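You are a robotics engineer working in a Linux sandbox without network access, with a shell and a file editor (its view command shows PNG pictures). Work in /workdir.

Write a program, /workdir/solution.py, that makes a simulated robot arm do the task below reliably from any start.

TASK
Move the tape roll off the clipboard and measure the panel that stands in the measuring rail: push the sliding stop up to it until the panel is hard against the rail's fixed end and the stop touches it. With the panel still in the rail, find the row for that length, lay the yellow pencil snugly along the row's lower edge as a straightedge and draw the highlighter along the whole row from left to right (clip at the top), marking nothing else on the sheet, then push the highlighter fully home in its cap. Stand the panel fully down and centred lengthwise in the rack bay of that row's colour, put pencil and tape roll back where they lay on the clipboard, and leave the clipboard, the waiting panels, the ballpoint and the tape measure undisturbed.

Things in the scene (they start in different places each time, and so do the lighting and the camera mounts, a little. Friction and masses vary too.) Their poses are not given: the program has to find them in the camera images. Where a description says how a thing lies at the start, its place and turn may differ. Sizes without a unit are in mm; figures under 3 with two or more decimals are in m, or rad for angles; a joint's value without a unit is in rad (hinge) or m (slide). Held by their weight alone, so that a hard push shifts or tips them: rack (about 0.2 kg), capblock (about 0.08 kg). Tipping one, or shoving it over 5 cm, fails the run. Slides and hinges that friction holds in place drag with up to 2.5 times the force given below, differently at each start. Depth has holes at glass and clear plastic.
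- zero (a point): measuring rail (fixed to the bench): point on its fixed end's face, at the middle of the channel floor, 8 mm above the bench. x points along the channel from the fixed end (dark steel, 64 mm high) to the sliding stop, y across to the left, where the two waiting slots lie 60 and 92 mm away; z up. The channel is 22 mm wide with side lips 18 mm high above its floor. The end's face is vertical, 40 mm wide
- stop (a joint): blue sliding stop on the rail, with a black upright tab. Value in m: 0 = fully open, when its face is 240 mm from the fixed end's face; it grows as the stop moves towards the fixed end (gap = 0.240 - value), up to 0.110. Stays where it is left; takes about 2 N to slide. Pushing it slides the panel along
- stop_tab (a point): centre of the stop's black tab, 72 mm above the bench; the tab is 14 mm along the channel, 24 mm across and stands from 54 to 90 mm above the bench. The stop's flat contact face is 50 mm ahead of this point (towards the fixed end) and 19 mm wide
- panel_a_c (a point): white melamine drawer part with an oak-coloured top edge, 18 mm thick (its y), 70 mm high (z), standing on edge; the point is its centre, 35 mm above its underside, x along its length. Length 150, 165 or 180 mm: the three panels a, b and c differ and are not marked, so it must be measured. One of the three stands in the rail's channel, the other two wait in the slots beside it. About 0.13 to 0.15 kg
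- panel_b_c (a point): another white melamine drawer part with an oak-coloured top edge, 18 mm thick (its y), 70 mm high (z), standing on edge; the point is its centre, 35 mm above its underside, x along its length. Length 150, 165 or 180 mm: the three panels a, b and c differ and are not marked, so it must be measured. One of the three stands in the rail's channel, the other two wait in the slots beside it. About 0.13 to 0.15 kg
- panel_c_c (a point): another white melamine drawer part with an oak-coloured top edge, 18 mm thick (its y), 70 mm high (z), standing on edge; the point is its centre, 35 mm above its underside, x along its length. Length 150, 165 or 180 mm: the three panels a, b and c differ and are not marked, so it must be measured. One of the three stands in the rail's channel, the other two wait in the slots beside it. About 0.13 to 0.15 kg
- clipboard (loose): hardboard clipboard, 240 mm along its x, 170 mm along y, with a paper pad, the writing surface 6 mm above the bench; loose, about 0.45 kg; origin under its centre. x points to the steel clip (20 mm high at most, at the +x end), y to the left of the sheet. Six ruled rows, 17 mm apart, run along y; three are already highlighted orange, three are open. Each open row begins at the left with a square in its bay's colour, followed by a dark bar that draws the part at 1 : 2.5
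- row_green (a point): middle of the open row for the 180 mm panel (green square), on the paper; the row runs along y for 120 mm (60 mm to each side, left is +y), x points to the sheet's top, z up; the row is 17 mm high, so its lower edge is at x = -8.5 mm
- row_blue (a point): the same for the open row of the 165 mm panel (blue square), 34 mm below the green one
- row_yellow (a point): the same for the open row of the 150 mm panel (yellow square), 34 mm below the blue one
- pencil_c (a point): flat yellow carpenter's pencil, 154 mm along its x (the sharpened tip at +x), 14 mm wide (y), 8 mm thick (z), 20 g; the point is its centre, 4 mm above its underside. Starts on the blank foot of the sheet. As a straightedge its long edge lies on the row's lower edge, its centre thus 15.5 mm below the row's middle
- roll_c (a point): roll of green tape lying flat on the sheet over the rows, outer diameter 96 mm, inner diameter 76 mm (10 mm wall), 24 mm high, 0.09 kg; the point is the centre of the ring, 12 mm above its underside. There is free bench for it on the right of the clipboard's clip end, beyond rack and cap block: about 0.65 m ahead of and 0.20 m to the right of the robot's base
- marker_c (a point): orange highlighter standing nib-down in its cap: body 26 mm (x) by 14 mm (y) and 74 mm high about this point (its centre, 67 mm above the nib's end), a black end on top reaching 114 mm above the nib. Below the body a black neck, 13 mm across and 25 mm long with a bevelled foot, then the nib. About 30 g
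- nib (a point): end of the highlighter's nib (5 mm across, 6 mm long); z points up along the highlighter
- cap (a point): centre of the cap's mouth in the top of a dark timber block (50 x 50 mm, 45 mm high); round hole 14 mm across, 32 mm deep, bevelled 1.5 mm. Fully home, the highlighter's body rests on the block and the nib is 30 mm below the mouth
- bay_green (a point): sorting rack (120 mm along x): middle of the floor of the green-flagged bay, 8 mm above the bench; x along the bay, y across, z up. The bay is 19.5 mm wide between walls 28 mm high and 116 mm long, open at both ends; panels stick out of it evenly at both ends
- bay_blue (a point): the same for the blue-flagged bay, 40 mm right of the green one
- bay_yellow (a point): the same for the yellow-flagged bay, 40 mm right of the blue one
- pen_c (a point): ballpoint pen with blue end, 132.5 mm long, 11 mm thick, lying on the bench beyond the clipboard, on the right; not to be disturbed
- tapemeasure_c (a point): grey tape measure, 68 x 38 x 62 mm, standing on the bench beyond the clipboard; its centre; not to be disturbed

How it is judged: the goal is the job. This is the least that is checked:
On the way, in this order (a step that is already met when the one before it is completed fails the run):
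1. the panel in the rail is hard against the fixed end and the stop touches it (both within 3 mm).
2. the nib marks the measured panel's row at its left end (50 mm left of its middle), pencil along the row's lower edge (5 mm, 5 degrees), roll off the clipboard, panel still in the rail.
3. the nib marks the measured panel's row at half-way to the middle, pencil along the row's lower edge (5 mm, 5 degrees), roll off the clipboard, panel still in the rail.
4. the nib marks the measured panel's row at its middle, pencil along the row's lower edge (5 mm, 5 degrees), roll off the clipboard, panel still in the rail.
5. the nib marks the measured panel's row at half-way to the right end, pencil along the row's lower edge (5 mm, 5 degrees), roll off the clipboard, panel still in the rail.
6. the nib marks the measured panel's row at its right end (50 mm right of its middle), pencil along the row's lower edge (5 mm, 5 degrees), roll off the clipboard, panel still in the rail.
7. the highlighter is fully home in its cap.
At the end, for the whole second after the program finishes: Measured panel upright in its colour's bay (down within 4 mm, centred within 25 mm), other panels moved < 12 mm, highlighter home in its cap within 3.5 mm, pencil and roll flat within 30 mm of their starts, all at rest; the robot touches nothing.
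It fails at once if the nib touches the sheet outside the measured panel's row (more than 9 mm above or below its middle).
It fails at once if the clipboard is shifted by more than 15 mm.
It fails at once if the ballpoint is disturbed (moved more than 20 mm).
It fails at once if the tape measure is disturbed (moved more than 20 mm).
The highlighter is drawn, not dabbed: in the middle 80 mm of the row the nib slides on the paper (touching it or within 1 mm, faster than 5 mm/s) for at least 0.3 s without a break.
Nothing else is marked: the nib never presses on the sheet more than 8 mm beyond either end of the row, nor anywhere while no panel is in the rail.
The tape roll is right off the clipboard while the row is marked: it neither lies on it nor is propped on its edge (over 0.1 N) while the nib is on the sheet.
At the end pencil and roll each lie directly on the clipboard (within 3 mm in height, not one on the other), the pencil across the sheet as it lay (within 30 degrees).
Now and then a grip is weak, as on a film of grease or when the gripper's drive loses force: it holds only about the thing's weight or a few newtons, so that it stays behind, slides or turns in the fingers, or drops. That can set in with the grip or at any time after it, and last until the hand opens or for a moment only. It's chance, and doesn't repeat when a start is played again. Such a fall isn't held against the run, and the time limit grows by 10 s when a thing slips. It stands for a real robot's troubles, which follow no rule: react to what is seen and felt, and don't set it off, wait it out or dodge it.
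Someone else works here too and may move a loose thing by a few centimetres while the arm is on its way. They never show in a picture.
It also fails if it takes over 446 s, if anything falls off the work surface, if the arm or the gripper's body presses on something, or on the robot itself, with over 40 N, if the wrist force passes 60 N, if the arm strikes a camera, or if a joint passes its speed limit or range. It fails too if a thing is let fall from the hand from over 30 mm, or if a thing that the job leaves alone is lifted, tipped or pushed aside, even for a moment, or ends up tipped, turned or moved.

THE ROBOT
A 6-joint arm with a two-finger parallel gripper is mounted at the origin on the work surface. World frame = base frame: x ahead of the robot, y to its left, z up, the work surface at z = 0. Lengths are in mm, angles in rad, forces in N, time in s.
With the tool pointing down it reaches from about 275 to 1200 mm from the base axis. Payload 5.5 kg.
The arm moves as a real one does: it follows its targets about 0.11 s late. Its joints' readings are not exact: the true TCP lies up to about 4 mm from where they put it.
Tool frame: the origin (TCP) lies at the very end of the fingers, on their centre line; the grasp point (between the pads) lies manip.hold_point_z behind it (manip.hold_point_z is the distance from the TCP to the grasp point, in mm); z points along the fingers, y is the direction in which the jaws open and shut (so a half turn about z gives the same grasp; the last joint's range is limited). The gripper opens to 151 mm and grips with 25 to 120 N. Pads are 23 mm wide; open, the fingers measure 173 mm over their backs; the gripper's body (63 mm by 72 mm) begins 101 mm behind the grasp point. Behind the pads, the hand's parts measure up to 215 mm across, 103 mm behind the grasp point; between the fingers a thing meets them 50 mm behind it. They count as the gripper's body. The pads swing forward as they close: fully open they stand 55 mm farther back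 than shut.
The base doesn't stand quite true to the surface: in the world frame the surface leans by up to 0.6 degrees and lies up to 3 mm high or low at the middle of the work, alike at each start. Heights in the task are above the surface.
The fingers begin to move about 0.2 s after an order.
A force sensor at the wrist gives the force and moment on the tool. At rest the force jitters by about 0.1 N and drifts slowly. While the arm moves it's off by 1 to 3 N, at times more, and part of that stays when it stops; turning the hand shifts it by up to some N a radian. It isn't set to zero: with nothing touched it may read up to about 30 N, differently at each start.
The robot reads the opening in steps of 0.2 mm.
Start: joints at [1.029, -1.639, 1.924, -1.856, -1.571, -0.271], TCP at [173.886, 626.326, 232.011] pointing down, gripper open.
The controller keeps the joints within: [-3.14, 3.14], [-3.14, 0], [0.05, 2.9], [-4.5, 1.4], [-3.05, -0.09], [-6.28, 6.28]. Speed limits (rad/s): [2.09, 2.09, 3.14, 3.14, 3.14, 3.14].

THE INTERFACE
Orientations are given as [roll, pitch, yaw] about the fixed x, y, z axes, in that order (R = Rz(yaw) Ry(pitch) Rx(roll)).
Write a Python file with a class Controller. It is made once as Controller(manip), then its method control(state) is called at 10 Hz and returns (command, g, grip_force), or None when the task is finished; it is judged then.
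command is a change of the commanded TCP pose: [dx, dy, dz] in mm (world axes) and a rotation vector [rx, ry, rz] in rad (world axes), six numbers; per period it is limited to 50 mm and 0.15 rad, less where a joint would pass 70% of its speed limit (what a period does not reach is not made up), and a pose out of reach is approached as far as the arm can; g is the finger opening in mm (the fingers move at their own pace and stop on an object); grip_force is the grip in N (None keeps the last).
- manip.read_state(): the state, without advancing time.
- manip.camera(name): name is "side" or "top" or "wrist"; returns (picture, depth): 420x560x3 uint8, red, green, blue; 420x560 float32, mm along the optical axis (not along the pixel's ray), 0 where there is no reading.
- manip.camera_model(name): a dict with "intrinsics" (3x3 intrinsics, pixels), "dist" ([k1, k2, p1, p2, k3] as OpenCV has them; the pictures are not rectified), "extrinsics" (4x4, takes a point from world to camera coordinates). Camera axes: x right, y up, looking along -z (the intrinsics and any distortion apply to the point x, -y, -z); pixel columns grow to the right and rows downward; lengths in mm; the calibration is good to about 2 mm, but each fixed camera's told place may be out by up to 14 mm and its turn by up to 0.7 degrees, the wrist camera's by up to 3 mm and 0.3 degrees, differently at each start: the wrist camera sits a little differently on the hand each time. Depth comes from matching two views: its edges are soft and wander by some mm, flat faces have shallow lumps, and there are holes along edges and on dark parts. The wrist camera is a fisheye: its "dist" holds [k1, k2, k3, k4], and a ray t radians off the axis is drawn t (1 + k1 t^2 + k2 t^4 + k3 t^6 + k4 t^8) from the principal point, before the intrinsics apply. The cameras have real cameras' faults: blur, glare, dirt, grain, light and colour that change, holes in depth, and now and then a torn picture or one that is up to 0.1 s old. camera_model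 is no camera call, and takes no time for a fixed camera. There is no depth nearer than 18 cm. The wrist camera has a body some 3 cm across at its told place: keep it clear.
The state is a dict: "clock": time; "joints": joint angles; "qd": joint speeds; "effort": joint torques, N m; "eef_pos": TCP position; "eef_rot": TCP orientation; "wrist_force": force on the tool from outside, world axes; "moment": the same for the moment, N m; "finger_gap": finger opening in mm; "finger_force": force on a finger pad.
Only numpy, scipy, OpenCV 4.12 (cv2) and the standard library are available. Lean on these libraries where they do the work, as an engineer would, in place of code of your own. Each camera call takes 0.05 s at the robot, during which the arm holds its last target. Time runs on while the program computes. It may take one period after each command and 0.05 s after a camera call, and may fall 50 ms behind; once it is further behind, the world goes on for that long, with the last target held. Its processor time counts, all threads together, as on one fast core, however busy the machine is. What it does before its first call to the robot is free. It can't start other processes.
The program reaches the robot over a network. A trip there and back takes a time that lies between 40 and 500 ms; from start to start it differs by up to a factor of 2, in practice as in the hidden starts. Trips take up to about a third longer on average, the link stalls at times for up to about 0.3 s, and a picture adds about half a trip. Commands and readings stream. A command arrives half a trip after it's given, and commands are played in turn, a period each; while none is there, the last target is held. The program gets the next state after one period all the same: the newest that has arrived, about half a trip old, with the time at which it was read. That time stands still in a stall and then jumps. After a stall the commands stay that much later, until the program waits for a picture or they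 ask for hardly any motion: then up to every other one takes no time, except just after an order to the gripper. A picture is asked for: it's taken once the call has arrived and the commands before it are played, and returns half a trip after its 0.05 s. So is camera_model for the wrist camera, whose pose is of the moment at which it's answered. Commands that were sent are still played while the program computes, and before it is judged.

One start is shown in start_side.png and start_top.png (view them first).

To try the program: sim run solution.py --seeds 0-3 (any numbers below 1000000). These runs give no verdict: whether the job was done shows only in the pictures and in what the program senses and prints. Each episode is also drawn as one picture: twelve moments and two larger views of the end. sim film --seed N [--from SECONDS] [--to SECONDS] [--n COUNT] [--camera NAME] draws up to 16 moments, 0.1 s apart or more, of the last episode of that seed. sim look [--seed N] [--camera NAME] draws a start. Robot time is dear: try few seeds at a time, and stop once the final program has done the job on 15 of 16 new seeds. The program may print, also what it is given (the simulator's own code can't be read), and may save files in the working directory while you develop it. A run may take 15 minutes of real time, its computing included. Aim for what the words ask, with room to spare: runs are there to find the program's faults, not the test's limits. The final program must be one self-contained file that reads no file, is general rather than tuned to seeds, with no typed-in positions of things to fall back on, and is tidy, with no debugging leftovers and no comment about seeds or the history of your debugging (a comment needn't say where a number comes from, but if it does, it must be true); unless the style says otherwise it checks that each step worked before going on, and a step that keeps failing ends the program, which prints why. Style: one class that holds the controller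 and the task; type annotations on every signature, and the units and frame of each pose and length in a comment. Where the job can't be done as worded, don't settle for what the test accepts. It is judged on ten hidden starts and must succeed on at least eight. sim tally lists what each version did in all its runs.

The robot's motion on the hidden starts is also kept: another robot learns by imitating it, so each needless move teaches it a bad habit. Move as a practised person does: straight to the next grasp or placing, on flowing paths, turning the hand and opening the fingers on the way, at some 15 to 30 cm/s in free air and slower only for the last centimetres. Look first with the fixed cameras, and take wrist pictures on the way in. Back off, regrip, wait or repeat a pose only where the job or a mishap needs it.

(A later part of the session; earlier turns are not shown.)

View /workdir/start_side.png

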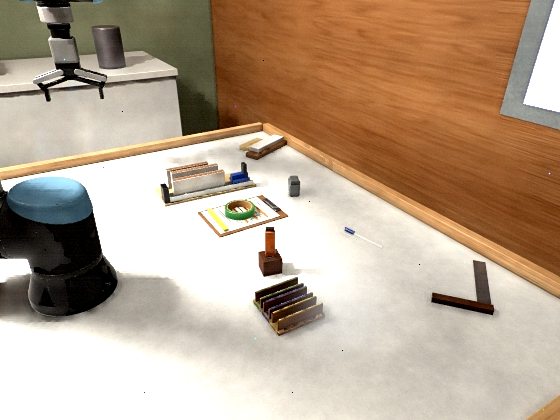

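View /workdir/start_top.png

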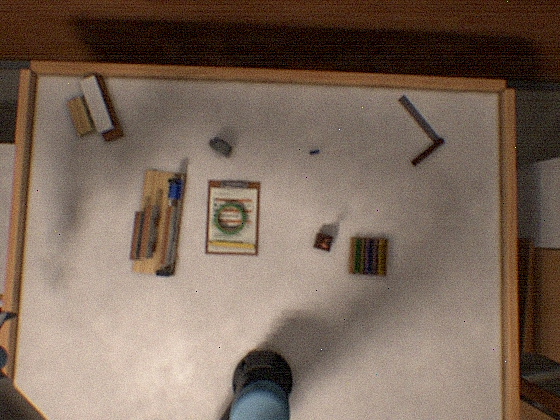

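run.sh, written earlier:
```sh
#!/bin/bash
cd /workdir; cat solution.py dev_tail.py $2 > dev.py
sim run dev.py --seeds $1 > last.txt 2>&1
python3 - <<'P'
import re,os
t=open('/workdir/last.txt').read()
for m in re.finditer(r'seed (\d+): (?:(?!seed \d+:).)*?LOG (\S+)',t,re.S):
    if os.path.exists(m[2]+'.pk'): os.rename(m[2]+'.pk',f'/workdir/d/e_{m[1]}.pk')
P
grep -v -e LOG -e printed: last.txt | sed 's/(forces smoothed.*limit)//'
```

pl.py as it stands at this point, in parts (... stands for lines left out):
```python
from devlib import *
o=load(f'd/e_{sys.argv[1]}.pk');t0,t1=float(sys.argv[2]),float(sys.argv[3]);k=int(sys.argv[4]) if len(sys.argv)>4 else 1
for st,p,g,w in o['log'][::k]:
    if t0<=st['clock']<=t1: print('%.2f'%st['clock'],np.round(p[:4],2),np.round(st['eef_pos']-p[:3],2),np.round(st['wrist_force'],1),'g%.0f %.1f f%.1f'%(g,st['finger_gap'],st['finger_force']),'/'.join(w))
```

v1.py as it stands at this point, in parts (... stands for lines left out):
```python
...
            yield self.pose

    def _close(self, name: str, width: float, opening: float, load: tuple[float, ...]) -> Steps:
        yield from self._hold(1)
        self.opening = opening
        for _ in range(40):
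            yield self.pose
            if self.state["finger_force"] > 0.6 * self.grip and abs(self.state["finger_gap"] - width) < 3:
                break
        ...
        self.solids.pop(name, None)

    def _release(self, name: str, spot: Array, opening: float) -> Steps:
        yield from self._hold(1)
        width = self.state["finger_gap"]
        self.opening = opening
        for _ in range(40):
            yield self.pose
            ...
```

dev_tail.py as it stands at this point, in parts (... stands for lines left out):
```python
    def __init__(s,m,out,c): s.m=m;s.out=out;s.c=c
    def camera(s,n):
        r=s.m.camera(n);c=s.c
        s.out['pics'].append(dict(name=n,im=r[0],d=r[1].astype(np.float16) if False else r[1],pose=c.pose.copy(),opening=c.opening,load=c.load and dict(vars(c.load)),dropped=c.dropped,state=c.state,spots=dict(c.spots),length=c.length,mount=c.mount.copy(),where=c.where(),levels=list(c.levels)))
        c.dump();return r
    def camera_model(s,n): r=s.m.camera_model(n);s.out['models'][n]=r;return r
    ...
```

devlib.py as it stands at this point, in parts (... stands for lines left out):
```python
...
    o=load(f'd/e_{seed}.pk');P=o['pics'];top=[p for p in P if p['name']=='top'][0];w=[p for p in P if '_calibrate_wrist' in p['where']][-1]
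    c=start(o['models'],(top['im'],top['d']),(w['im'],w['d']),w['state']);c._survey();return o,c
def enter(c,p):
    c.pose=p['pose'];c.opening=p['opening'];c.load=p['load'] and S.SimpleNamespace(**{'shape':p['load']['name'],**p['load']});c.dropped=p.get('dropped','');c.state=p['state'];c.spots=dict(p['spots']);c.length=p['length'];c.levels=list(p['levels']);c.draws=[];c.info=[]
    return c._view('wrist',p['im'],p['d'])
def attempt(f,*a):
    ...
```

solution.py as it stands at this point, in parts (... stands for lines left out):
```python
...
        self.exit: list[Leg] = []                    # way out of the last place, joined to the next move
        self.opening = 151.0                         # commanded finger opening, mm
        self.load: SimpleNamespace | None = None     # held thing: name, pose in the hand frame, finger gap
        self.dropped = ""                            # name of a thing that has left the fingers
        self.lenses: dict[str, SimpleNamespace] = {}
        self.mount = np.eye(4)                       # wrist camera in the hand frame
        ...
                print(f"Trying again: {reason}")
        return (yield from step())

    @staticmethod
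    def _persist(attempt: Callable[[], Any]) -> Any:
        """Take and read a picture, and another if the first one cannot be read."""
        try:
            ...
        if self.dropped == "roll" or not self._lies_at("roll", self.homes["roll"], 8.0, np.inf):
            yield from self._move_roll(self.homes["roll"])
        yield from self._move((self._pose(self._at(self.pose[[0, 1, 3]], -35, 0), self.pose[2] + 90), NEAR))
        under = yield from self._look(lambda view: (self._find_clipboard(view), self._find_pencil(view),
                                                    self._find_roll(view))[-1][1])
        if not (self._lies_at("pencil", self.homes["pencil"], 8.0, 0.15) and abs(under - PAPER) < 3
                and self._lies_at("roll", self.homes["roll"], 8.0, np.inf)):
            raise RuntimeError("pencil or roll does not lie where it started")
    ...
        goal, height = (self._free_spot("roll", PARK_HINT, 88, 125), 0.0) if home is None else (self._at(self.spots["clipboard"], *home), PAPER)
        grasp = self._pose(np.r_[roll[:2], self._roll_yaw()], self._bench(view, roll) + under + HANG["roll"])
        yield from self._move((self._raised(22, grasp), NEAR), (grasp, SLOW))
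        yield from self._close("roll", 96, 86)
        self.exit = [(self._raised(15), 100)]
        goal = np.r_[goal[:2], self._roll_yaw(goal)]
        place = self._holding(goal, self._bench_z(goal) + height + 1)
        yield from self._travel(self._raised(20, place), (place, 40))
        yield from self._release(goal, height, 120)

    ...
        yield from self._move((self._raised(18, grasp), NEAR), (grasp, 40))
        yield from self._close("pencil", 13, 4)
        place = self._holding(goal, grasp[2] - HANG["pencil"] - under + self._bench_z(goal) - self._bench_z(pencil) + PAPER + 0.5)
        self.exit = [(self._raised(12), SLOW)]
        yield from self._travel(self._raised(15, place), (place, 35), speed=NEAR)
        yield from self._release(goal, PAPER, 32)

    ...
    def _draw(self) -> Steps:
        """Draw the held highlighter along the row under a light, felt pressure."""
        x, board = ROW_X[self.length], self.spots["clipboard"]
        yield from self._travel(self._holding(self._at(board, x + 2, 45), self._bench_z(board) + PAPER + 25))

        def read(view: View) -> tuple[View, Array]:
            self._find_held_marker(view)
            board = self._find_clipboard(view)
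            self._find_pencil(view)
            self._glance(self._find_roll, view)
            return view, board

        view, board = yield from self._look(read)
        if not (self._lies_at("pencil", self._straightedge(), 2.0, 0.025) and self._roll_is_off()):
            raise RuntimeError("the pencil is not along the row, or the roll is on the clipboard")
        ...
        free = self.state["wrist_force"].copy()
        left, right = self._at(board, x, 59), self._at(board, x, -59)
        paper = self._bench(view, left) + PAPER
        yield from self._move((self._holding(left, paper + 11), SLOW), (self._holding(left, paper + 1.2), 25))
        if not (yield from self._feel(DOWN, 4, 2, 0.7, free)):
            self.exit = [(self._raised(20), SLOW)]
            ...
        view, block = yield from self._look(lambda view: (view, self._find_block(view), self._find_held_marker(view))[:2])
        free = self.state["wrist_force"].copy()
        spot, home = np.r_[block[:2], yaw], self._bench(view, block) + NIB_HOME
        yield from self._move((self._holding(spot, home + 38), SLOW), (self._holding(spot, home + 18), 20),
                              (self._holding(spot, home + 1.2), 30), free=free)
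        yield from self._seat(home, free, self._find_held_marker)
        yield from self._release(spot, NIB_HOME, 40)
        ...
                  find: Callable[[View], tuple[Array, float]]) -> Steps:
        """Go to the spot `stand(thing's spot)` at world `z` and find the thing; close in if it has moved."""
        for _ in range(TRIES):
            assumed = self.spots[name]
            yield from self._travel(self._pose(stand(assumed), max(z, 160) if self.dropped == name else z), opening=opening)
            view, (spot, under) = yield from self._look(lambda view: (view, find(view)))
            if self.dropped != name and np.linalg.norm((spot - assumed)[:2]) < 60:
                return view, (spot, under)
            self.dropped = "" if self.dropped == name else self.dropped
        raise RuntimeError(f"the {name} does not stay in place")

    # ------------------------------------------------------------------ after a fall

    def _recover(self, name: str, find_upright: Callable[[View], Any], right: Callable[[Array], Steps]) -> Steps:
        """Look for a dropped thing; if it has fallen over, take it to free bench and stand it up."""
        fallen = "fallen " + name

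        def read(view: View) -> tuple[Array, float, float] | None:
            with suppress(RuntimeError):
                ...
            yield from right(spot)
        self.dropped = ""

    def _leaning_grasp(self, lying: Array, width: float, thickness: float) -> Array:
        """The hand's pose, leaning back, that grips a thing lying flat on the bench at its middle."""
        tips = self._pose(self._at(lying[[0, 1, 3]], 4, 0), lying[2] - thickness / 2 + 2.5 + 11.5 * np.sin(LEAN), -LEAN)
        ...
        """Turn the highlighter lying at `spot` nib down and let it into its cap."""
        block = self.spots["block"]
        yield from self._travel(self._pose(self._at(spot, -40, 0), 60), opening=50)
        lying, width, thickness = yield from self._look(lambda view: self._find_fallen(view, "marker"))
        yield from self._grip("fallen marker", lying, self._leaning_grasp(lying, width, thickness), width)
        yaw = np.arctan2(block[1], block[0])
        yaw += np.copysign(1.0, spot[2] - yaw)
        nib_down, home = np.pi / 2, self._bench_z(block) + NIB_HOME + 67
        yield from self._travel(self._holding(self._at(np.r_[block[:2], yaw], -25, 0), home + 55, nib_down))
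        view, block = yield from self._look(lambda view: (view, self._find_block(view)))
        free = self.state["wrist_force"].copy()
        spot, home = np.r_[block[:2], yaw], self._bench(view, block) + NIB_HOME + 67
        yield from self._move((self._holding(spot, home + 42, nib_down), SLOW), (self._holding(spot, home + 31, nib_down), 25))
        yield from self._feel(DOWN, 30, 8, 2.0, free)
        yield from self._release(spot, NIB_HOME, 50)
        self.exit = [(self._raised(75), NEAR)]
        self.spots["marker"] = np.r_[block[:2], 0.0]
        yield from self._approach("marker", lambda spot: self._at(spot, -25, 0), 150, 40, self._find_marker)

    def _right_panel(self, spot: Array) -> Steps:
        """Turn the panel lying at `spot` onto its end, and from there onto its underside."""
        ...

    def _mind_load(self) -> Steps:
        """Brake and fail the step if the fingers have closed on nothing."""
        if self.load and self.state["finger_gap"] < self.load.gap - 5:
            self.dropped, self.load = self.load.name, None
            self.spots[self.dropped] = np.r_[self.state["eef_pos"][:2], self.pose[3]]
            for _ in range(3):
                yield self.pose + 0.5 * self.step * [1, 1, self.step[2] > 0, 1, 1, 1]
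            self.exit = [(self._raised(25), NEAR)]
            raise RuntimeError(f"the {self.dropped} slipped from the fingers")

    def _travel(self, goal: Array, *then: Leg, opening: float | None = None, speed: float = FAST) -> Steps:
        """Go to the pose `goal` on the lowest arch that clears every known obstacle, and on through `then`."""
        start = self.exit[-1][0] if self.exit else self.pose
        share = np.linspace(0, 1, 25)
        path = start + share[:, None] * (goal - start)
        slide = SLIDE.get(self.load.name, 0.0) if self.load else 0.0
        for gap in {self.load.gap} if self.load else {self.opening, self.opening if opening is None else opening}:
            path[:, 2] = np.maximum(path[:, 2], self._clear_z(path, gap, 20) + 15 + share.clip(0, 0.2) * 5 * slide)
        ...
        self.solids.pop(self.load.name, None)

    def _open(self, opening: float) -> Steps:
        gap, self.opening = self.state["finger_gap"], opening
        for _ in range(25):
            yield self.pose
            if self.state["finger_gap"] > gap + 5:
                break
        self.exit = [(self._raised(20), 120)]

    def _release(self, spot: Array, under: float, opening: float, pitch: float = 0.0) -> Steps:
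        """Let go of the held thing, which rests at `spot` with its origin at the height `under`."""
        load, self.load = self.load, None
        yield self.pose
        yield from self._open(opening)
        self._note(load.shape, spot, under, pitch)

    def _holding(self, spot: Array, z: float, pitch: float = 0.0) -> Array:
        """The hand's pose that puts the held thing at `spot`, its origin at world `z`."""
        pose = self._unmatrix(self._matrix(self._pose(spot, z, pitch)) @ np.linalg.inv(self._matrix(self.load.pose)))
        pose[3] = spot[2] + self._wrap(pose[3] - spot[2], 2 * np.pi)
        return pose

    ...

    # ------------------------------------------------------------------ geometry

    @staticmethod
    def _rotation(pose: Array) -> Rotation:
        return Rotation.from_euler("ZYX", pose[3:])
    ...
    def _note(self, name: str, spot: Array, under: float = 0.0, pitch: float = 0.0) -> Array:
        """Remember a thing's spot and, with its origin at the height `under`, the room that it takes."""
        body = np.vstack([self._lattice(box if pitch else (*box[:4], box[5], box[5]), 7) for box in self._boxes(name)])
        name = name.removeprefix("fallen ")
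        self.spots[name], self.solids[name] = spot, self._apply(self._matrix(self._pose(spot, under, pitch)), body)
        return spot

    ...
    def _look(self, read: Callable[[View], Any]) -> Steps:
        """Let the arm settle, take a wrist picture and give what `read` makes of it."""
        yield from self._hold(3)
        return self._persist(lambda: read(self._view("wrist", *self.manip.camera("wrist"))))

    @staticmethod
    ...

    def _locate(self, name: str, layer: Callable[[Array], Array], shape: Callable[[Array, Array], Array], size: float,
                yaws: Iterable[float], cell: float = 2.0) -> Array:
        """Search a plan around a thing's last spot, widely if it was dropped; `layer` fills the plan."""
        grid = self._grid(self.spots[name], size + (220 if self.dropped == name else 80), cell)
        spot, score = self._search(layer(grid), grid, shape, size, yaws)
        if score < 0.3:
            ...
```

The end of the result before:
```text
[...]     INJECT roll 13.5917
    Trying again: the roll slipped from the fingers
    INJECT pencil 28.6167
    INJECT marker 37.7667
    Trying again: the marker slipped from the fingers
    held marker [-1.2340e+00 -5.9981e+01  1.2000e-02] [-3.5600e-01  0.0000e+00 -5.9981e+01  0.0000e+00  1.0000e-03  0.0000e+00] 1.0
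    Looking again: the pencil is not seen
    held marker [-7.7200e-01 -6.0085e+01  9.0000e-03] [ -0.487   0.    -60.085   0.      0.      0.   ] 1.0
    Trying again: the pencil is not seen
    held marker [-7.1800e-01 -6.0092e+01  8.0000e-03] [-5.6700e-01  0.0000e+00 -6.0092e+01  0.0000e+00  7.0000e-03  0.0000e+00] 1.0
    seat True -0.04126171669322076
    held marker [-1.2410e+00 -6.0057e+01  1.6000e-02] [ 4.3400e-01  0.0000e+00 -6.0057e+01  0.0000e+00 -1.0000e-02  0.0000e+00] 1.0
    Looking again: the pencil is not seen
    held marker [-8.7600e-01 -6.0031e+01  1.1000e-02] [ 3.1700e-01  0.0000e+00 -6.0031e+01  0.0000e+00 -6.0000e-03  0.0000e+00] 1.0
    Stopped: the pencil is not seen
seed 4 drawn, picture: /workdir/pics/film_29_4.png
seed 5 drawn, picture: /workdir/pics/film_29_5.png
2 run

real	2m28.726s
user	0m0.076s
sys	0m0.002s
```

```bash
cd /workdir; python3 pl.py 4 12.3 15 | cut -c1-140; python3 pl.py 5 27.5 31 | cut -c1-140;  python3 pl.py 5 37.5 60 8| cut -c1-170; cat > sh.py <<'E'
from devlib import *
o=load(f'd/e_{sys.argv[1]}.pk');ims=[]
for p in o['pics']:
    if float(sys.argv[2])<=p['state']['clock']<=float(sys.argv[3]):
        im=((p['im']/255.)**.75*255).astype(np.uint8)[:330,60:500].copy();cv2.putText(im,'%.1f %s'%(p['state']['clock'],'/'.join(k for k in p['where'][2:-2])),(2,14),0,.4,(255,0,0));ims.append(im)
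save('v.png',tile(ims,4))
E
python3 sh.py 5 10 110
```

View /workdir/v.png

```text
12.32 [543.27  77.51  -1.43   1.53] [ 0.23 -0.04 -1.39] [-8.2 -0.3  7.8] g86 96.1 f27.5 _retry/_mark_row/_move_roll/_travel/_move
12.43 [542.96  75.64   3.56   1.53] [ 0.57  1.84 -6.34] [-8.  -0.1  7. ] g86 96.1 f27.7 _retry/_mark_row/_move_roll/_travel/_move
12.53 [541.71  68.01  11.51   1.53] [  1.76   9.5  -14.32] [-7.8 -0.3  7.3] g86 96.1 f27.7 _retry/_mark_row/_move_roll/_travel/_move
12.62 [539.14  52.38  19.12   1.53] [  4.33  25.11 -21.93] [-8.  -0.3  7.2] g86 96.1 f27.7 _retry/_mark_row/_move_roll/_travel/_move
12.72 [535.53  30.4   23.42   1.53] [  7.8   47.12 -25.82] [-4.8 -0.5 -2.5] g86 96.1 f31.3 _retry/_mark_row/_move_roll/_travel/_move
12.82 [531.52   5.96  24.53   1.53] [ 11.41  70.96 -24.67] [-4.8 -0.4 -3. ] g86 96.1 f31.3 _retry/_mark_row/_move_roll/_travel/_move
12.93 [527.48 -18.69  23.94   1.53] [ 14.84  92.12 -18.69] [-5.1 -0.1 -2.6] g86 96.1 f31.3 _retry/_mark_row/_move_roll/_travel/_move
13.03 [523.44 -43.3   22.73   1.53] [ 17.55 107.28  -9.98] [-4.8  0.5 -2.1] g86 96.1 f31.3 _retry/_mark_row/_move_roll/_travel/_move
13.12 [519.68 -66.2   20.34   1.53] [ 18.88 113.66  -0.95] [-4.4  0.1 -2.9] g86 96.1 f31.3 _retry/_mark_row/_move_roll/_travel/_move
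13.22 [516.87 -83.33  16.71   1.53] [ 18.26 108.95   6.43] [-4.7 -0.1 -2.9] g86 96.1 f31.3 _retry/_mark_row/_move_roll/_travel/_move
13.32 [515.4  -92.29  12.37   1.53] [15.82 93.87 11.82] [-5.9  0.1 -1.2] g86 96.1 f31.3 _retry/_mark_row/_move_roll/_travel/_move
13.43 [515.   -94.74   8.1    1.53] [12.12 71.79 15.55] [-3.9  0.4 -2.1] g86 96.1 f31.3 _retry/_mark_row/_move_roll/_travel/_move
13.53 [515.   -94.74   4.1    1.53] [ 8.14 47.77 18.03] [-5.1 -0.7 -0.7] g86 98.7 f0.0 _retry/_mark_row/_move_roll/_travel/_move
13.62 [515.   -94.74   0.1    1.53] [ 4.7  26.49 19.48] [-5.3 -0.1 -2.1] g86 102.1 f0.0 _retry/_mark_row/_move_roll/_travel/_move
13.72 [515.   -94.74  -3.65   1.53] [ 2.12 11.16 19.6 ] [-5.1 -1.7 -1.1] g86 102.1 f0.0 _retry/_mark_row/_move_roll/_travel/_move
13.82 [515.   -94.74  -6.47   1.53] [ 0.66  3.18 18.16] [-4.7 -1.8 -1.4] g86 102.1 f0.0 _retry/_mark_row/_move_roll/_travel/_move
13.93 [515.   -94.74  -7.96   1.53] [ 0.15  0.46 15.46] [-4.7 -1.1 -1.6] g86 99.4 f0.0 _retry/_mark_row/_move_roll/_travel/_move
27.52 [468.8   69.44  11.19   1.62] [-0.04 -0.    0.06] [ 0.8 -5.3 -0.9] g4 32.0 f0.0 _retry/_mark_row/_move_pencil/_close
27.62 [468.8   69.44  11.19   1.62] [-0.   -0.01  0.01] [ 0.6 -5.7 -1. ] g4 29.4 f0.0 _retry/_mark_row/_move_pencil/_close
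27.72 [468.8   69.44  11.19   1.62] [ 0.01 -0.01 -0.  ] [ 0.4 -5.1  1. ] g4 13.6 f1.7 _retry/_mark_row/_move_pencil/_close
27.81 [468.8   69.44  12.19   1.62] [ 0.26 -0.05 -0.78] [-1.3 -4.9  5.1] g4 11.7 f24.8 _retry/_mark_row/_move_pencil/_travel/_move
27.92 [468.8   69.44  15.19   1.62] [ 0.25 -0.06 -3.77] [-1.1 -4.9  5. ] g4 11.7 f24.8 _retry/_mark_row/_move_pencil/_travel/_move
28.02 [470.78  69.63  19.68   1.62] [-1.69 -0.24 -8.23] [-1.3 -5.   5.3] g4 11.7 f24.8 _retry/_mark_row/_move_pencil/_travel/_move
28.11 [477.24  70.25  23.67   1.63] [ -8.18  -0.86 -12.26] [-1.1 -4.9  5.1] g4 11.7 f24.8 _retry/_mark_row/_move_pencil/_travel/_move
28.22 [488.67  71.35  25.64   1.63] [-19.82  -1.9  -14.07] [ 0.5 -5.3 -1.2] g4 11.5 f24.9 _retry/_mark_row/_move_pencil/_travel/_move
28.32 [503.1   72.74  26.09   1.64] [-34.4   -3.3  -13.13] [ 1.1 -5.4 -1.7] g4 11.5 f24.9 _retry/_mark_row/_move_pencil/_travel/_move
28.42 [518.03  74.17  26.03   1.64] [-48.7   -4.65  -9.89] [ 0.8 -5.5 -1.3] g4 11.5 f24.9 _retry/_mark_row/_move_pencil/_travel/_move
28.52 [532.96  75.61  25.97   1.65] [-60.44  -5.75  -5.76] [-0.3 -5.3 -1.3] g4 11.5 f24.9 _retry/_mark_row/_move_pencil/_travel/_move
28.62 [547.89  77.04  25.91   1.65] [-67.85  -6.51  -2.26] [-0.9 -5.9 -1.1] g4 11.5 f24.9 _retry/_mark_row/_move_pencil/_travel/_move
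28.72 [561.66  78.37  25.59   1.66] [-69.92  -6.77  -0.04] [-0.1 -6.1 -1.6] g4 11.5 f24.9 _retry/_mark_row/_move_pencil/_travel/_move
28.82 [571.77  79.34  24.42   1.66] [-66.    -6.41   1.65] [-0.6 -5.4 -0.5] g4 11.5 f24.9 _retry/_mark_row/_move_pencil/_travel/_move
28.92 [576.91  79.83  22.1    1.66] [-56.31  -5.52   4.03] [ 0.4 -6.  -1.3] g4 11.5 f24.9 _retry/_mark_row/_move_pencil/_travel/_move
29.02 [578.24  79.96  18.91   1.66] [-42.75  -4.2    7.15] [ 0.6 -5.1 -1.5] g4 11.5 f24.9 _retry/_mark_row/_move_pencil/_travel/_move
29.12 [578.24  79.96  15.51   1.66] [-28.15  -2.82  10.43] [ 0.7 -5.5 -1.8] g4 14.1 f0.9 _retry/_mark_row/_move_pencil/_travel/_move
29.22 [578.24  79.96  12.81   1.66] [-15.37  -1.57  12.55] [ 1.3 -5.3 -0.9] g4 17.7 f0.0 _retry/_mark_row/_move_pencil/_travel/_move
29.32 [578.24  79.96  11.27   1.66] [-6.25 -0.73 12.7 ] [ 1.  -5.3 -1. ] g4 17.7 f0.0 _retry/_mark_row/_move_pencil/_travel/_move
29.42 [578.24  79.96  10.79   1.66] [-1.61 -0.26 10.73] [ 1.1 -5.9 -1.3] g4 17.7 f0.0 _retry/_mark_row/_move_pencil/_travel/_move
29.52 [578.24  79.96  10.79   1.66] [-0.22 -0.08  7.49] [ 0.9 -5.4 -1.1] g4 15.1 f0.0 _retry/_mark_row/_move_pencil/_release
29.61 [578.24  79.96  10.79   1.66] [-0.04 -0.03  4.57] [ 0.3 -5.6 -0.9] g32 4.3 f0.0 _retry/_mark_row/_move_pencil/_release/_open
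29.71 [578.24  79.96  10.79   1.66] [-0.07 -0.    2.06] [ 0.3 -5.5 -0.9] g32 4.1 f0.0 _retry/_mark_row/_move_pencil/_release/_open
29.82 [578.24  79.96  10.79   1.66] [-0.09 -0.02  0.49] [ 0.5 -5.5 -1. ] g32 4.1 f0.0 _retry/_mark_row/_move_pencil/_release/_open
29.91 [578.24  79.96  10.79   1.66] [-0.03 -0.02  0.08] [ 0.3 -5.6 -0.7] g32 4.1 f0.0 _retry/_mark_row/_move_pencil/_release/_open
30.02 [578.24  79.96  10.79   1.66] [-0.02 -0.04 -0.01] [ 0.4 -5.6 -0.9] g32 4.1 f0.0 _retry/_mark_row/_move_pencil/_release/_open
30.11 [578.24  79.96  10.79   1.66] [ 0.02  0.01 -0.  ] [ 0.3 -5.4 -0.7] g32 5.5 f0.0 _retry/_mark_row/_move_pencil/_release/_open
30.22 [578.24  79.96  12.79   1.66] [ 0.01 -0.03 -2.01] [ 0.8 -5.6 -0.5] g32 22.2 f0.0 _retry/_mark_row/_take_marker/_approach/_travel/_move
30.31 [578.    79.42  18.45   1.66] [ 0.26  0.53 -7.65] [ 0.5 -5.5 -0.7] g32 32.0 f0.0 _retry/_mark_row/_take_marker/_approach/_travel/_move
30.42 [576.85  76.7   26.72   1.62] [  1.39   3.27 -15.95] [ 0.4 -5.6 -1.1] g40 32.0 f0.0 _retry/_mark_row/_take_marker/_approach/_travel/_m
30.52 [574.31  70.72  34.91   1.55] [  3.92   9.24 -24.15] [ 0.6 -5.5 -0.9] g40 32.0 f0.0 _retry/_mark_row/_take_marker/_approach/_travel/_m
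30.62 [570.61  62.02  41.38   1.44] [  7.54  17.95 -29.99] [ 0.8 -5.6 -0.8] g40 32.0 f0.0 _retry/_mark_row/_take_marker/_approach/_travel/_m
30.72 [566.45  52.23  47.16   1.32] [ 11.55  27.49 -32.93] [ 1.1 -5.1 -1.2] g40 32.0 f0.0 _retry/_mark_row/_take_marker/_approach/_travel/_m
30.81 [562.29  42.44  52.93   1.2 ] [ 15.26  36.35 -33.34] [ 1.3 -4.9 -0.7] g40 32.0 f0.0 _retry/_mark_row/_take_marker/_approach/_travel/_m
30.92 [558.13  32.66  58.71   1.08] [ 18.04  42.43 -30.62] [ 0.6 -5.  -1.1] g40 34.7 f0.0 _retry/_mark_row/_take_marker/_approach/_travel/_m
38.08 [581.28  96.26 125.45   0.03] [ -37.77 -113.12   11.17] [ 2.3 -4.7 -2.4] g4 13.1 f24.6 _retry/_mark_row/_draw/_travel/_move
38.88 [591.43 126.41 122.46   0.09] [-0.23 -0.61  0.02] [ 2.6 -5.7 -0.7] g4 4.1 f0.0 _retry/_mark_row/_draw/_look/_hold/_mind_load
39.67 [540.43 118.06 170.     0.09] [ 47.7    7.78 -35.44] [ 3.  -4.2 -1.4] g40 4.1 f0.0 _retry/_mark_row/_cap_marker/_recover/_travel/_move
41.17 [543.91 122.74 162.67   0.51] [-3.41 -4.56  7.23] [ 2.6 -5.2 -0.9] g50 39.9 f0.0 _retry/_mark_row/_cap_marker/_recover/_travel/_move
41.98 [551.86 133.42 145.92   1.47] [-4.8  -6.48 10.1 ] [ 1.4 -5.2 -0.7] g50 50.0 f0.0 _retry/_mark_row/_cap_marker/_recover/_travel/_move
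42.78 [559.82 144.1  129.17   2.43] [-4.79 -6.43 10.1 ] [ 0.3 -5.7 -0.7] g50 50.0 f0.0 _retry/_mark_row/_cap_marker/_recover/_travel/_move
43.58 [567.78 154.78 112.43   3.39] [-4.8  -6.47 10.12] [ 0.7 -7.  -1.6] g50 50.0 f0.0 _retry/_mark_row/_cap_marker/_recover/_travel/_move
44.38 [575.74 165.46  95.68   4.35] [-4.77 -6.43 10.1 ] [ 1.  -7.9 -1.1] g50 50.0 f0.0 _retry/_mark_row/_cap_marker/_recover/_travel/_move
45.18 [578.43 169.08  90.     4.68] [-0.32 -0.41  0.55] [ 1.4 -7.5 -1. ] g50 50.0 f0.0 _retry/_mark_row/_cap_marker/_recover/_look/_hold
46.62 [578.24 163.96 101.2    3.9 ] [ 0.15  3.83 -8.4 ] [ 2.  -7.4 -1.4] g54 54.0 f0.0 _retry/_mark_row/_cap_marker/_recover/_shift/_grip/_travel/_move
47.43 [578.   157.65  99.86   2.94] [0.24 3.79 4.78] [ 1.5 -6.7 -0.8] g54 54.0 f0.0 _retry/_mark_row/_cap_marker/_recover/_shift/_grip/_travel/_move
48.23 [577.77 151.34  88.58   1.98] [0.14 3.88 6.91] [ 0.5 -6.4 -0.5] g54 54.0 f0.0 _retry/_mark_row/_cap_marker/_recover/_shift/_grip/_travel/_move
49.02 [577.53 145.03  77.3    1.02] [0.18 3.84 6.92] [ 0.2 -5.1 -1.3] g54 54.0 f0.0 _retry/_mark_row/_cap_marker/_recover/_shift/_grip/_travel/_move
49.83 [577.29 138.72  66.01   0.06] [0.15 3.87 6.93] [ 2.4 -5.1 -0.4] g54 54.0 f0.0 _retry/_mark_row/_cap_marker/_recover/_shift/_grip/_travel/_move
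50.63 [577.05 132.41  54.73  -0.9 ] [0.14 3.8  6.79] [ 1.6 -5.5 -0.4] g54 54.0 f0.0 _retry/_mark_row/_cap_marker/_recover/_shift/_grip/_travel/_move
51.43 [576.88 127.92  30.12  -1.58] [ 0.07  1.96 20.12] [ 2.1 -6.1 -1.9] g54 54.0 f0.0 _retry/_mark_row/_cap_marker/_recover/_shift/_grip/_travel/_move
52.23 [576.88 127.92  11.71  -1.58] [-0.02 -0.01  5.89] [ 1.9 -7.8 -0.9] g17 54.0 f0.0 _retry/_mark_row/_cap_marker/_recover/_shift/_grip/_close
53.03 [576.88 127.92  15.71  -1.58] [ 0.33 -0.01 -3.72] [ 1.4 -7.   3.8] g17 24.4 f25.5 _retry/_mark_row/_cap_marker/_recover/_shift/_travel/_move
53.83 [486.36  24.43  60.67  -1.78] [ 75.71  86.33 -20.35] [ 2.  -6.2 -1.4] g17 24.4 f25.0 _retry/_mark_row/_cap_marker/_recover/_shift/_travel/_move
54.62 [ 354.71 -126.09   57.04   -2.07] [80.96 91.98  2.75] [ 2.4 -7.9 -2.4] g17 24.4 f25.0 _retry/_mark_row/_cap_marker/_recover/_shift/_travel/_move
55.43 [ 269.63 -223.37   27.15   -2.26] [54.99 62.32 28.74] [ 1.3 -7.7 -1.8] g17 24.4 f25.0 _retry/_mark_row/_cap_marker/_recover/_shift/_travel/_move
56.23 [ 269.63 -223.37    9.83   -2.26] [-0.04  0.06  7.94] [ 1.  -7.4 -1.3] g17 24.4 f25.0 _retry/_mark_row/_cap_marker/_recover/_shift/_hold
57.03 [ 269.63 -223.37    9.43   -2.26] [-0.02  0.03  0.35] [ 1.4 -8.  -1.2] g17 24.4 f25.0 _retry/_mark_row/_cap_marker/_recover/_shift/_feel
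57.83 [ 269.63 -223.37    9.95   -2.26] [ 0.14 -0.26  0.01] [ 1.5 -7.9 -0.6] g54 24.1 f25.2 _retry/_mark_row/_cap_marker/_recover/_shift/_release/_open
58.63 [ 293.73 -194.28   58.33   -2.26] [-24.03 -28.83 -46.16] [ 0.7 -8.1 -2.1] g50 54.0 f0.0 _retry/_mark_row/_cap_marker/_recover/_right_marker/_travel/_move
```

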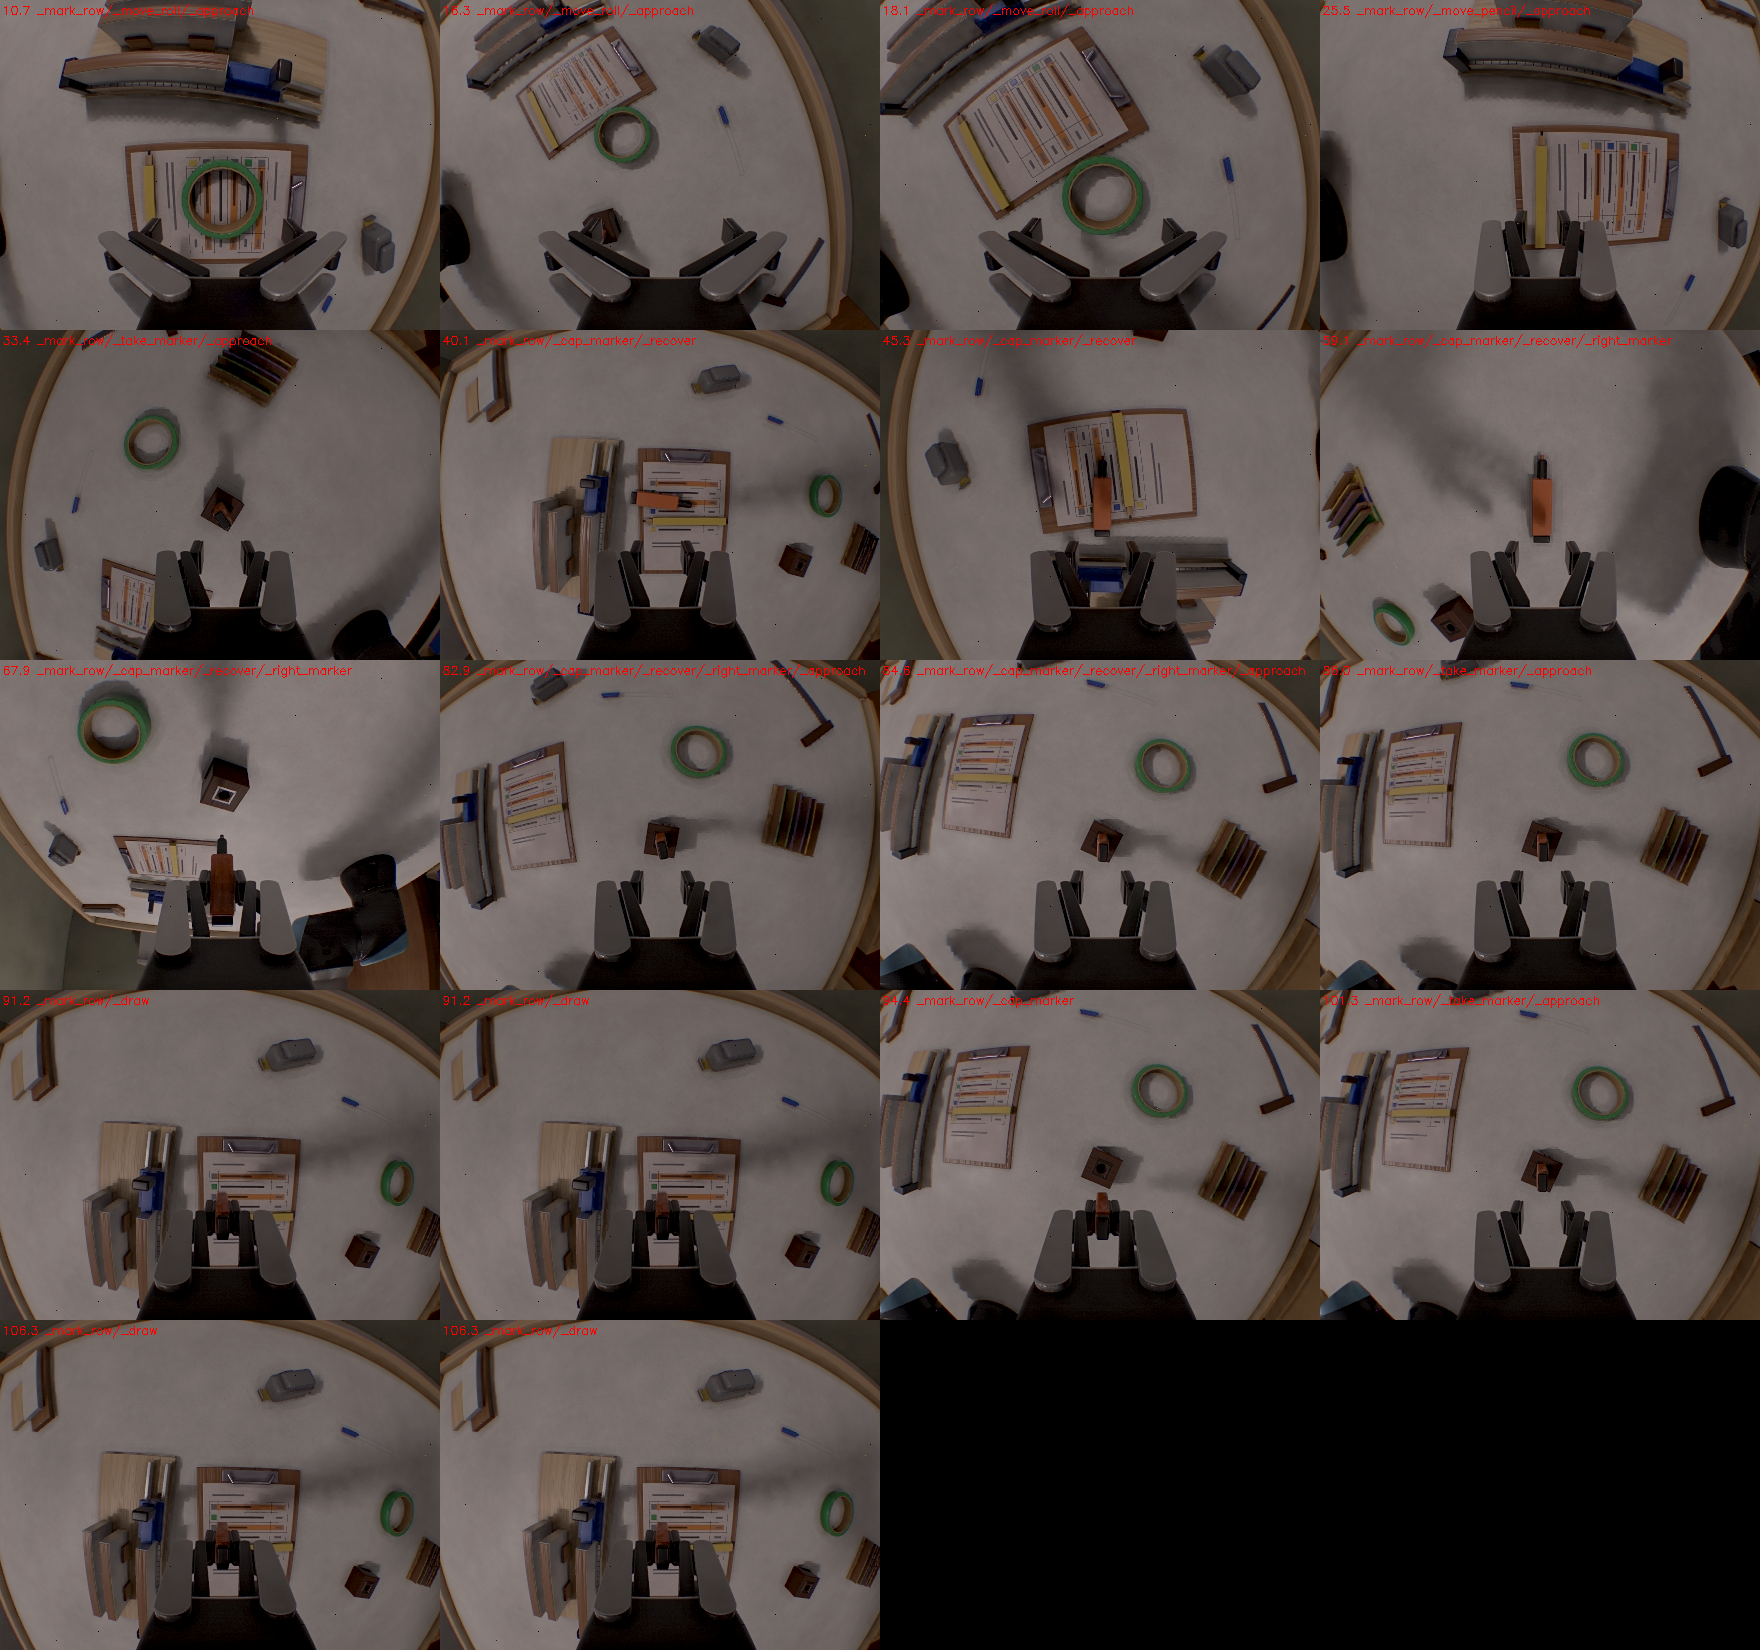

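```bash
cd /workdir; cat > e4.py <<'E'
exec(open('ed.py').read())
rep('''        self.dropped = ""                            # name of a thing that has left the fingers''','''        self.lost: set[str] = set()                  # things that were dropped or are not where expected''')
import re
s=re.sub(r'self\.dropped == ("\w+"|name)',r'\1 in self.lost',s)
between("SLIDE =","PARK_HINT",'''CLEARANCE = {"roll": 25.0, "marker": 47.0, "panel": 43.0}    # under a load, which may slide down in the fingers
''')
rep('''        self.exit = [(self._raised(15), 100)]
''','''        self.exit = [(self._raised(7), SLOW)]
''')
rep('"roll", 96, 86','"roll", 96, 89')
rep('''        yield from self._travel(self._raised(20, place), (place, 40))''','''        # Nothing is in the way off the clipboard, so the roll is kept low; on the way back it has to clear the edge.
        yield from self._travel(self._raised(12, place), (place, 35), clearance=7 if home is None and under > 4 else None)''')
rep('''        self.exit = [(self._raised(12), SLOW)]
        yield from self._travel(self._raised(15, place), (place, 35), speed=NEAR)''','''        self.exit = [(self._raised(4), 30)]
        yield from self._travel(self._raised(4, place), (place, 20), speed=NEAR, clearance=4 if under > 4 else None)''')
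rep("self._at(board, x + 2, 45)","self._at(board, x - 32, 45)")
rep('''            self._find_pencil(view)
            self._glance''','''            self._seek("pencil", self._find_pencil, view)
            self._glance''')
rep("yield from self._move((self._holding(left, paper + 11), SLOW), (self._holding(left, paper + 1.2), 25))",
"yield from self._move((self._holding(left, paper + 32), NEAR), (self._holding(left, paper + 9), 80),\n                              (self._holding(left, paper + 1.2), 25))")
rep("yield from self._move((self._holding(spot, home + 38), SLOW), (self._holding(spot, home + 18), 20),\n                              (self._holding(spot, home + 1.2), 30), free=free)",
"yield from self._move((self._holding(spot, home + 50), NEAR), (self._holding(spot, home + 34), SLOW),\n                              (self._holding(spot, home + 18), 20), (self._holding(spot, home + 1.2), 30), free=free)")
between("        under = yield from self._look(lambda view: (self._find_clipboard","        if not (self._lies_at",'''
        def read(view: View) -> float:
            self._find_clipboard(view)
            self._seek("pencil", self._find_pencil, view)
            return self._seek("roll", self._find_roll, view)[1]

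        under = yield from self._look(read)
''')
between('''            assumed = self.spots[name]''','''        raise RuntimeError(f"the {name} does not stay''','''            assumed, lost = self.spots[name], name in self.lost
            yield from self._travel(self._pose(stand(assumed), max(z, 160) if lost else z), opening=opening)
            view, (spot, under) = yield from self._look(lambda view: (view, self._seek(name, find, view)))
            if not lost and np.linalg.norm((spot - assumed)[:2]) < 60:
                return view, (spot, under)
''')
rep('''    @staticmethod
    def _glance''','''    def _seek(self, name: str, find: Callable[[View], Any], view: View) -> Any:
        """Find a thing that ought to be in this view; if it is not, it counts as lost."""
        try:
            return find(view)
        except RuntimeError:
            self.lost.add(name)
            raise

    @staticmethod
    def _glance''')
between('''        fallen = "fallen " + name
''','''    def _leaning_grasp''','''        def read(view: View) -> None:
            self._glance(find_upright, view)
            if name in self.lost:
                self._find_fallen(view, name)

        for _ in range(TRIES):
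            yield from self._travel(self._pose(self._at(self.spots[name], -50, 0), 170), opening=40)
            yield from self._look(read)
            if name not in self.lost:
                return
            above = np.r_[self.spots[name][:2], self._wrap(self.spots[name][2], np.pi)]
            yield from self._travel(self._pose(self._at(above, -40, 0), 90), opening=98 if name == "panel" else 54)
            lying, width, thickness = yield from self._look(lambda view: self._find_fallen(view, name))
            spot = self._free_spot(name, lying[:2], 115 if name == "panel" else 90, 190)
            # Lying across the arm's reach, it can be gripped and turned without the hand leaning towards the base.
            outward = np.arctan2(spot[1], spot[0])
            lying[3] = outward + self._wrap(lying[3] - outward, 2 * np.pi)
            spot[2] = outward + np.copysign(np.pi / 2, lying[3] - outward)
            grasp = self._pose(lying[[0, 1, 3]], lying[2] + thickness / 2 - min(thickness - 4, 14) - self._pad_back(width))
            grasp[3] = self.pose[3] + self._wrap(grasp[3] - self.pose[3], np.pi)
            yield from self._shift("fallen " + name, lying, grasp, width, self._pose(spot, self._bench_z(spot) + thickness / 2))
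            yield from right(spot)
            self.lost.add(name)
        raise RuntimeError(f"the {name} cannot be stood up")

''')
rep('''        view, block = yield from self._look(lambda view: (view, self._find_block(view)))
        free = self.state["wrist_force"].copy()
        spot, home = np.r_[block[:2], yaw], self._bench(view, block) + NIB_HOME + 67''','''        yield from self._look(lambda view: self._glance(self._find_block, view))
        free = self.state["wrist_force"].copy()
        spot = np.r_[self.spots["block"][:2], yaw]''')
rep('''        self.spots["marker"] = np.r_[block[:2], 0.0]
        yield from self._approach("marker", lambda spot: self._at(spot, -25, 0), 150, 40, self._find_marker)
''','''        self.spots["marker"] = np.r_[spot[:2], self._wrap(yaw + np.pi / 2, np.pi)]
''')
rep('''        yield from self._feel(DOWN, 30, 8, 2.0, free)''','''        yield from self._feel(DOWN, 29, 8, 2.5, free)''')
rep('''        lying, width, thickness = yield from self._look(lambda view: self._find_fallen(view, "marker"))
''','''        lying, width, thickness = yield from self._look(lambda view: self._find_fallen(view, "marker"))
        lying[3] = spot[2] + self._wrap(lying[3] - spot[2], 2 * np.pi)
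''')
rep("        pose[3] = spot[2] + self._wrap(pose[3] - spot[2], 2 * np.pi)","        pose[3] = self.pose[3] + self._wrap(pose[3] - self.pose[3], 2 * np.pi)")
between('''        if self.load and self.state["finger_gap"] < self.load.gap - 5''','''    def _travel''','''        if self.load and self.state["finger_gap"] < self.load.gap - 5:
            name, self.load = self.load.name, None
            self.lost.add(name)
            self.spots[name] = np.r_[self.state["eef_pos"][:2], self.pose[3]]
            for _ in range(3):
                yield self.pose + 0.5 * self.step * [1, 1, self.step[2] > 0, 1, 1, 1]
            self.exit = [(self._raised(25), NEAR)]
            raise RuntimeError(f"the {name} slipped from the fingers")

''')
rep("opening: float | None = None, speed: float = FAST) -> Steps:","opening: float | None = None, speed: float = FAST,\n                clearance: float | None = None) -> Steps:")
between("        slide = SLIDE","        hull =",'''        clearance = clearance or CLEARANCE.get(self.load.name if self.load else "", 15.0)
        rising = np.minimum(clearance, 15 + 5 * share * clearance)
        for gap in {self.load.gap} if self.load else {self.opening, self.opening if opening is None else opening}:
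            path[:, 2] = np.maximum(path[:, 2], self._clear_z(path, gap, 20) + rising)
''')
rep('''        gap, self.opening = self.state["finger_gap"], opening
        for _ in range(25):
            yield self.pose
            if self.state["finger_gap"] > gap + 5:
                break
        self.exit = [(self._raised(20), 120)]
''','''        gap, self.opening = self.state["finger_gap"], opening
        for _ in range(25):
            yield self.pose
            yield from self._mind_load()
            if self.state["finger_gap"] > gap + 5:
                break
        self.exit = [(self._raised(20), 120)]
''')
rep('''        load, self.load = self.load, None
        yield self.pose
        yield from self._open(opening)
        self._note(load.shape, spot, under, pitch)''','''        yield from self._hold(1)
        yield from self._open(opening)
        self._note(self.load.shape, spot, under, pitch)
        self.load = None''')
rep('''        name = name.removeprefix("fallen ")
        self.spots[name]''','''        fallen, name = name.startswith("fallen "), name.removeprefix("fallen ")
        self.lost = self.lost | {name} if fallen else self.lost - {name}
        self.spots[name]''')
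rep('''        grid = self._grid(self.spots[name], size + (220''','''        grid = self._grid(self.spots[name], size + (220''')
rep('''        return self._persist(lambda: read(self._view("wrist", *self.manip.camera("wrist"))))''','''        return self._persist(lambda: read(self._view("wrist", *self.manip.camera("wrist"))))''')
assert 'dropped' not in s.replace('dropped thing','').replace('were dropped','').replace('was dropped',''), [l for l in s.split('\n') if 'dropped' in l]
done()
E
python3 e4.py; sed -i 's/dropped=c.dropped/lost=set(c.lost),solids=dict(c.solids)/' dev_tail.py; sed -i "s/c.dropped=p.get('dropped','');/c.lost=set(p.get('lost',()));c.solids=dict(p.get('solids',c.solids));/" devlib.py
(echo "PLAN=[('panel',16)]"; cat inj.py) > i1.py; time ./run.sh 4-6 i1.py
```

```text
seed 4: ran (115.61 s, 5.32 s of it while the program computed)
  peaks : {'wrist_N': 19.26, 'joint_speed': 0.52}
    The panel measures 181.6 mm: it is the 180 mm part
    held marker [-1.0950e+00 -5.8836e+01  1.5000e-02] [ 7.1000e-01 -0.0000e+00 -5.8836e+01 -0.0000e+00 -5.0000e-03 -0.0000e+00] 1.0
    nib -0.07019899175823596
    stroke 2.5147115946753082 3.876783273400092 -0.11009727785954518
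    held marker [-2.9600e-01 -5.8875e+01  5.0000e-03] [-2.2800e-01 -0.0000e+00 -5.8875e+01  0.0000e+00  2.0000e-03  0.0000e+00] 1.0
    seat True 0.08677983978298442
    INJECT panel 51.275
    Trying again: the panel slipped from the fingers
    Trying again: the panel slipped from the fingers
    oak -1.0 -1.0 0.288739949464798
    Trying again: the panel slipped from the fingers
    oak -1.0 -1.0 0.299560010433197
    Stopped: there is no firm grip on the panel
seed 5: ran (116.02 s, 4.77 s of it while the program computed)
  peaks : {'wrist_N': 19.43, 'joint_speed': 0.4}
    The panel measures 180.0 mm: it is the 180 mm part
    held marker [ 1.1450e+00 -8.8511e+01 -1.4000e-02] [-3.8600e-01  0.0000e+00 -8.8511e+01  0.0000e+00  1.8000e-02  0.0000e+00] 1.0
    Trying again: the highlighter has slipped too far to draw with
    held marker [-8.3000e-01 -8.8448e+01  1.0000e-03] [-9.0100e-01 -0.0000e+00 -8.8448e+01  0.0000e+00  2.1000e-02  0.0000e+00] 1.0
    seat True -0.9502856070543153
    held marker [-2.3400e+00 -6.2918e+01  2.5000e-02] [-1.3970e+00  0.0000e+00 -6.2918e+01  0.0000e+00  2.7000e-02  0.0000e+00] 0.875
    nib -0.9536301125905347
    stroke 2.428327011934913 3.9166746977740594 -0.13249134446564476
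    held marker [-1.3100e+00 -6.2932e+01  1.4000e-02] [-5.8400e-01 -0.0000e+00 -6.2932e+01 -0.0000e+00  3.0000e-03 -0.0000e+00] 1.0
    seat True -0.8373399248510083
    INJECT panel 68.275
    Trying again: the panel slipped from the fingers
    oak -1.0 -1.0 0.42839401960372925
    Trying again: there is no firm grip on the panel
    Looking again: the panel is not seen
    Trying again: the panel is not seen
    Looking again: the panel is not seen
    Stopped: the panel is not seen
seed 6: ran (102.02 s, 4.72 s of it while the program computed)
  peaks : {'wrist_N': 26.06, 'joint_speed': 0.41}
    The panel measures 183.1 mm: it is the 180 mm part
    held marker [-5.6600e-01 -5.8202e+01  1.1000e-02] [ 8.7200e-01 -0.0000e+00 -5.8202e+01 -0.0000e+00 -7.0000e-03 -0.0000e+00] 1.0
    nib -0.13101005008195266
    stroke 2.334155605579002 4.210207363974471 -0.025785003517504894
    held marker [-9.50e-01 -5.82e+01  1.40e-02] [ 3.17e-01  0.00e+00 -5.82e+01 -0.00e+00 -2.00e-03 -0.00e+00] 1.0
    seat True 0.1328317694237331
    INJECT panel 54.0333
    Trying again: the panel slipped from the fingers
    oak 1.0 -1.0 0.104807049036026
    Trying again: there is no firm grip on the panel
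    Looking again: the panel is not seen
    Trying again: the panel is not seen
    Looking again: the panel is not seen
    Stopped: the panel is not seen
seed 4 drawn, picture: /workdir/pics/film_32_4.png
seed 5 drawn, picture: /workdir/pics/film_32_5.png
seed 6 drawn, picture: /workdir/pics/film_32_6.png
3 run

real	3m26.011s
user	0m0.060s
sys	0m0.020s
```

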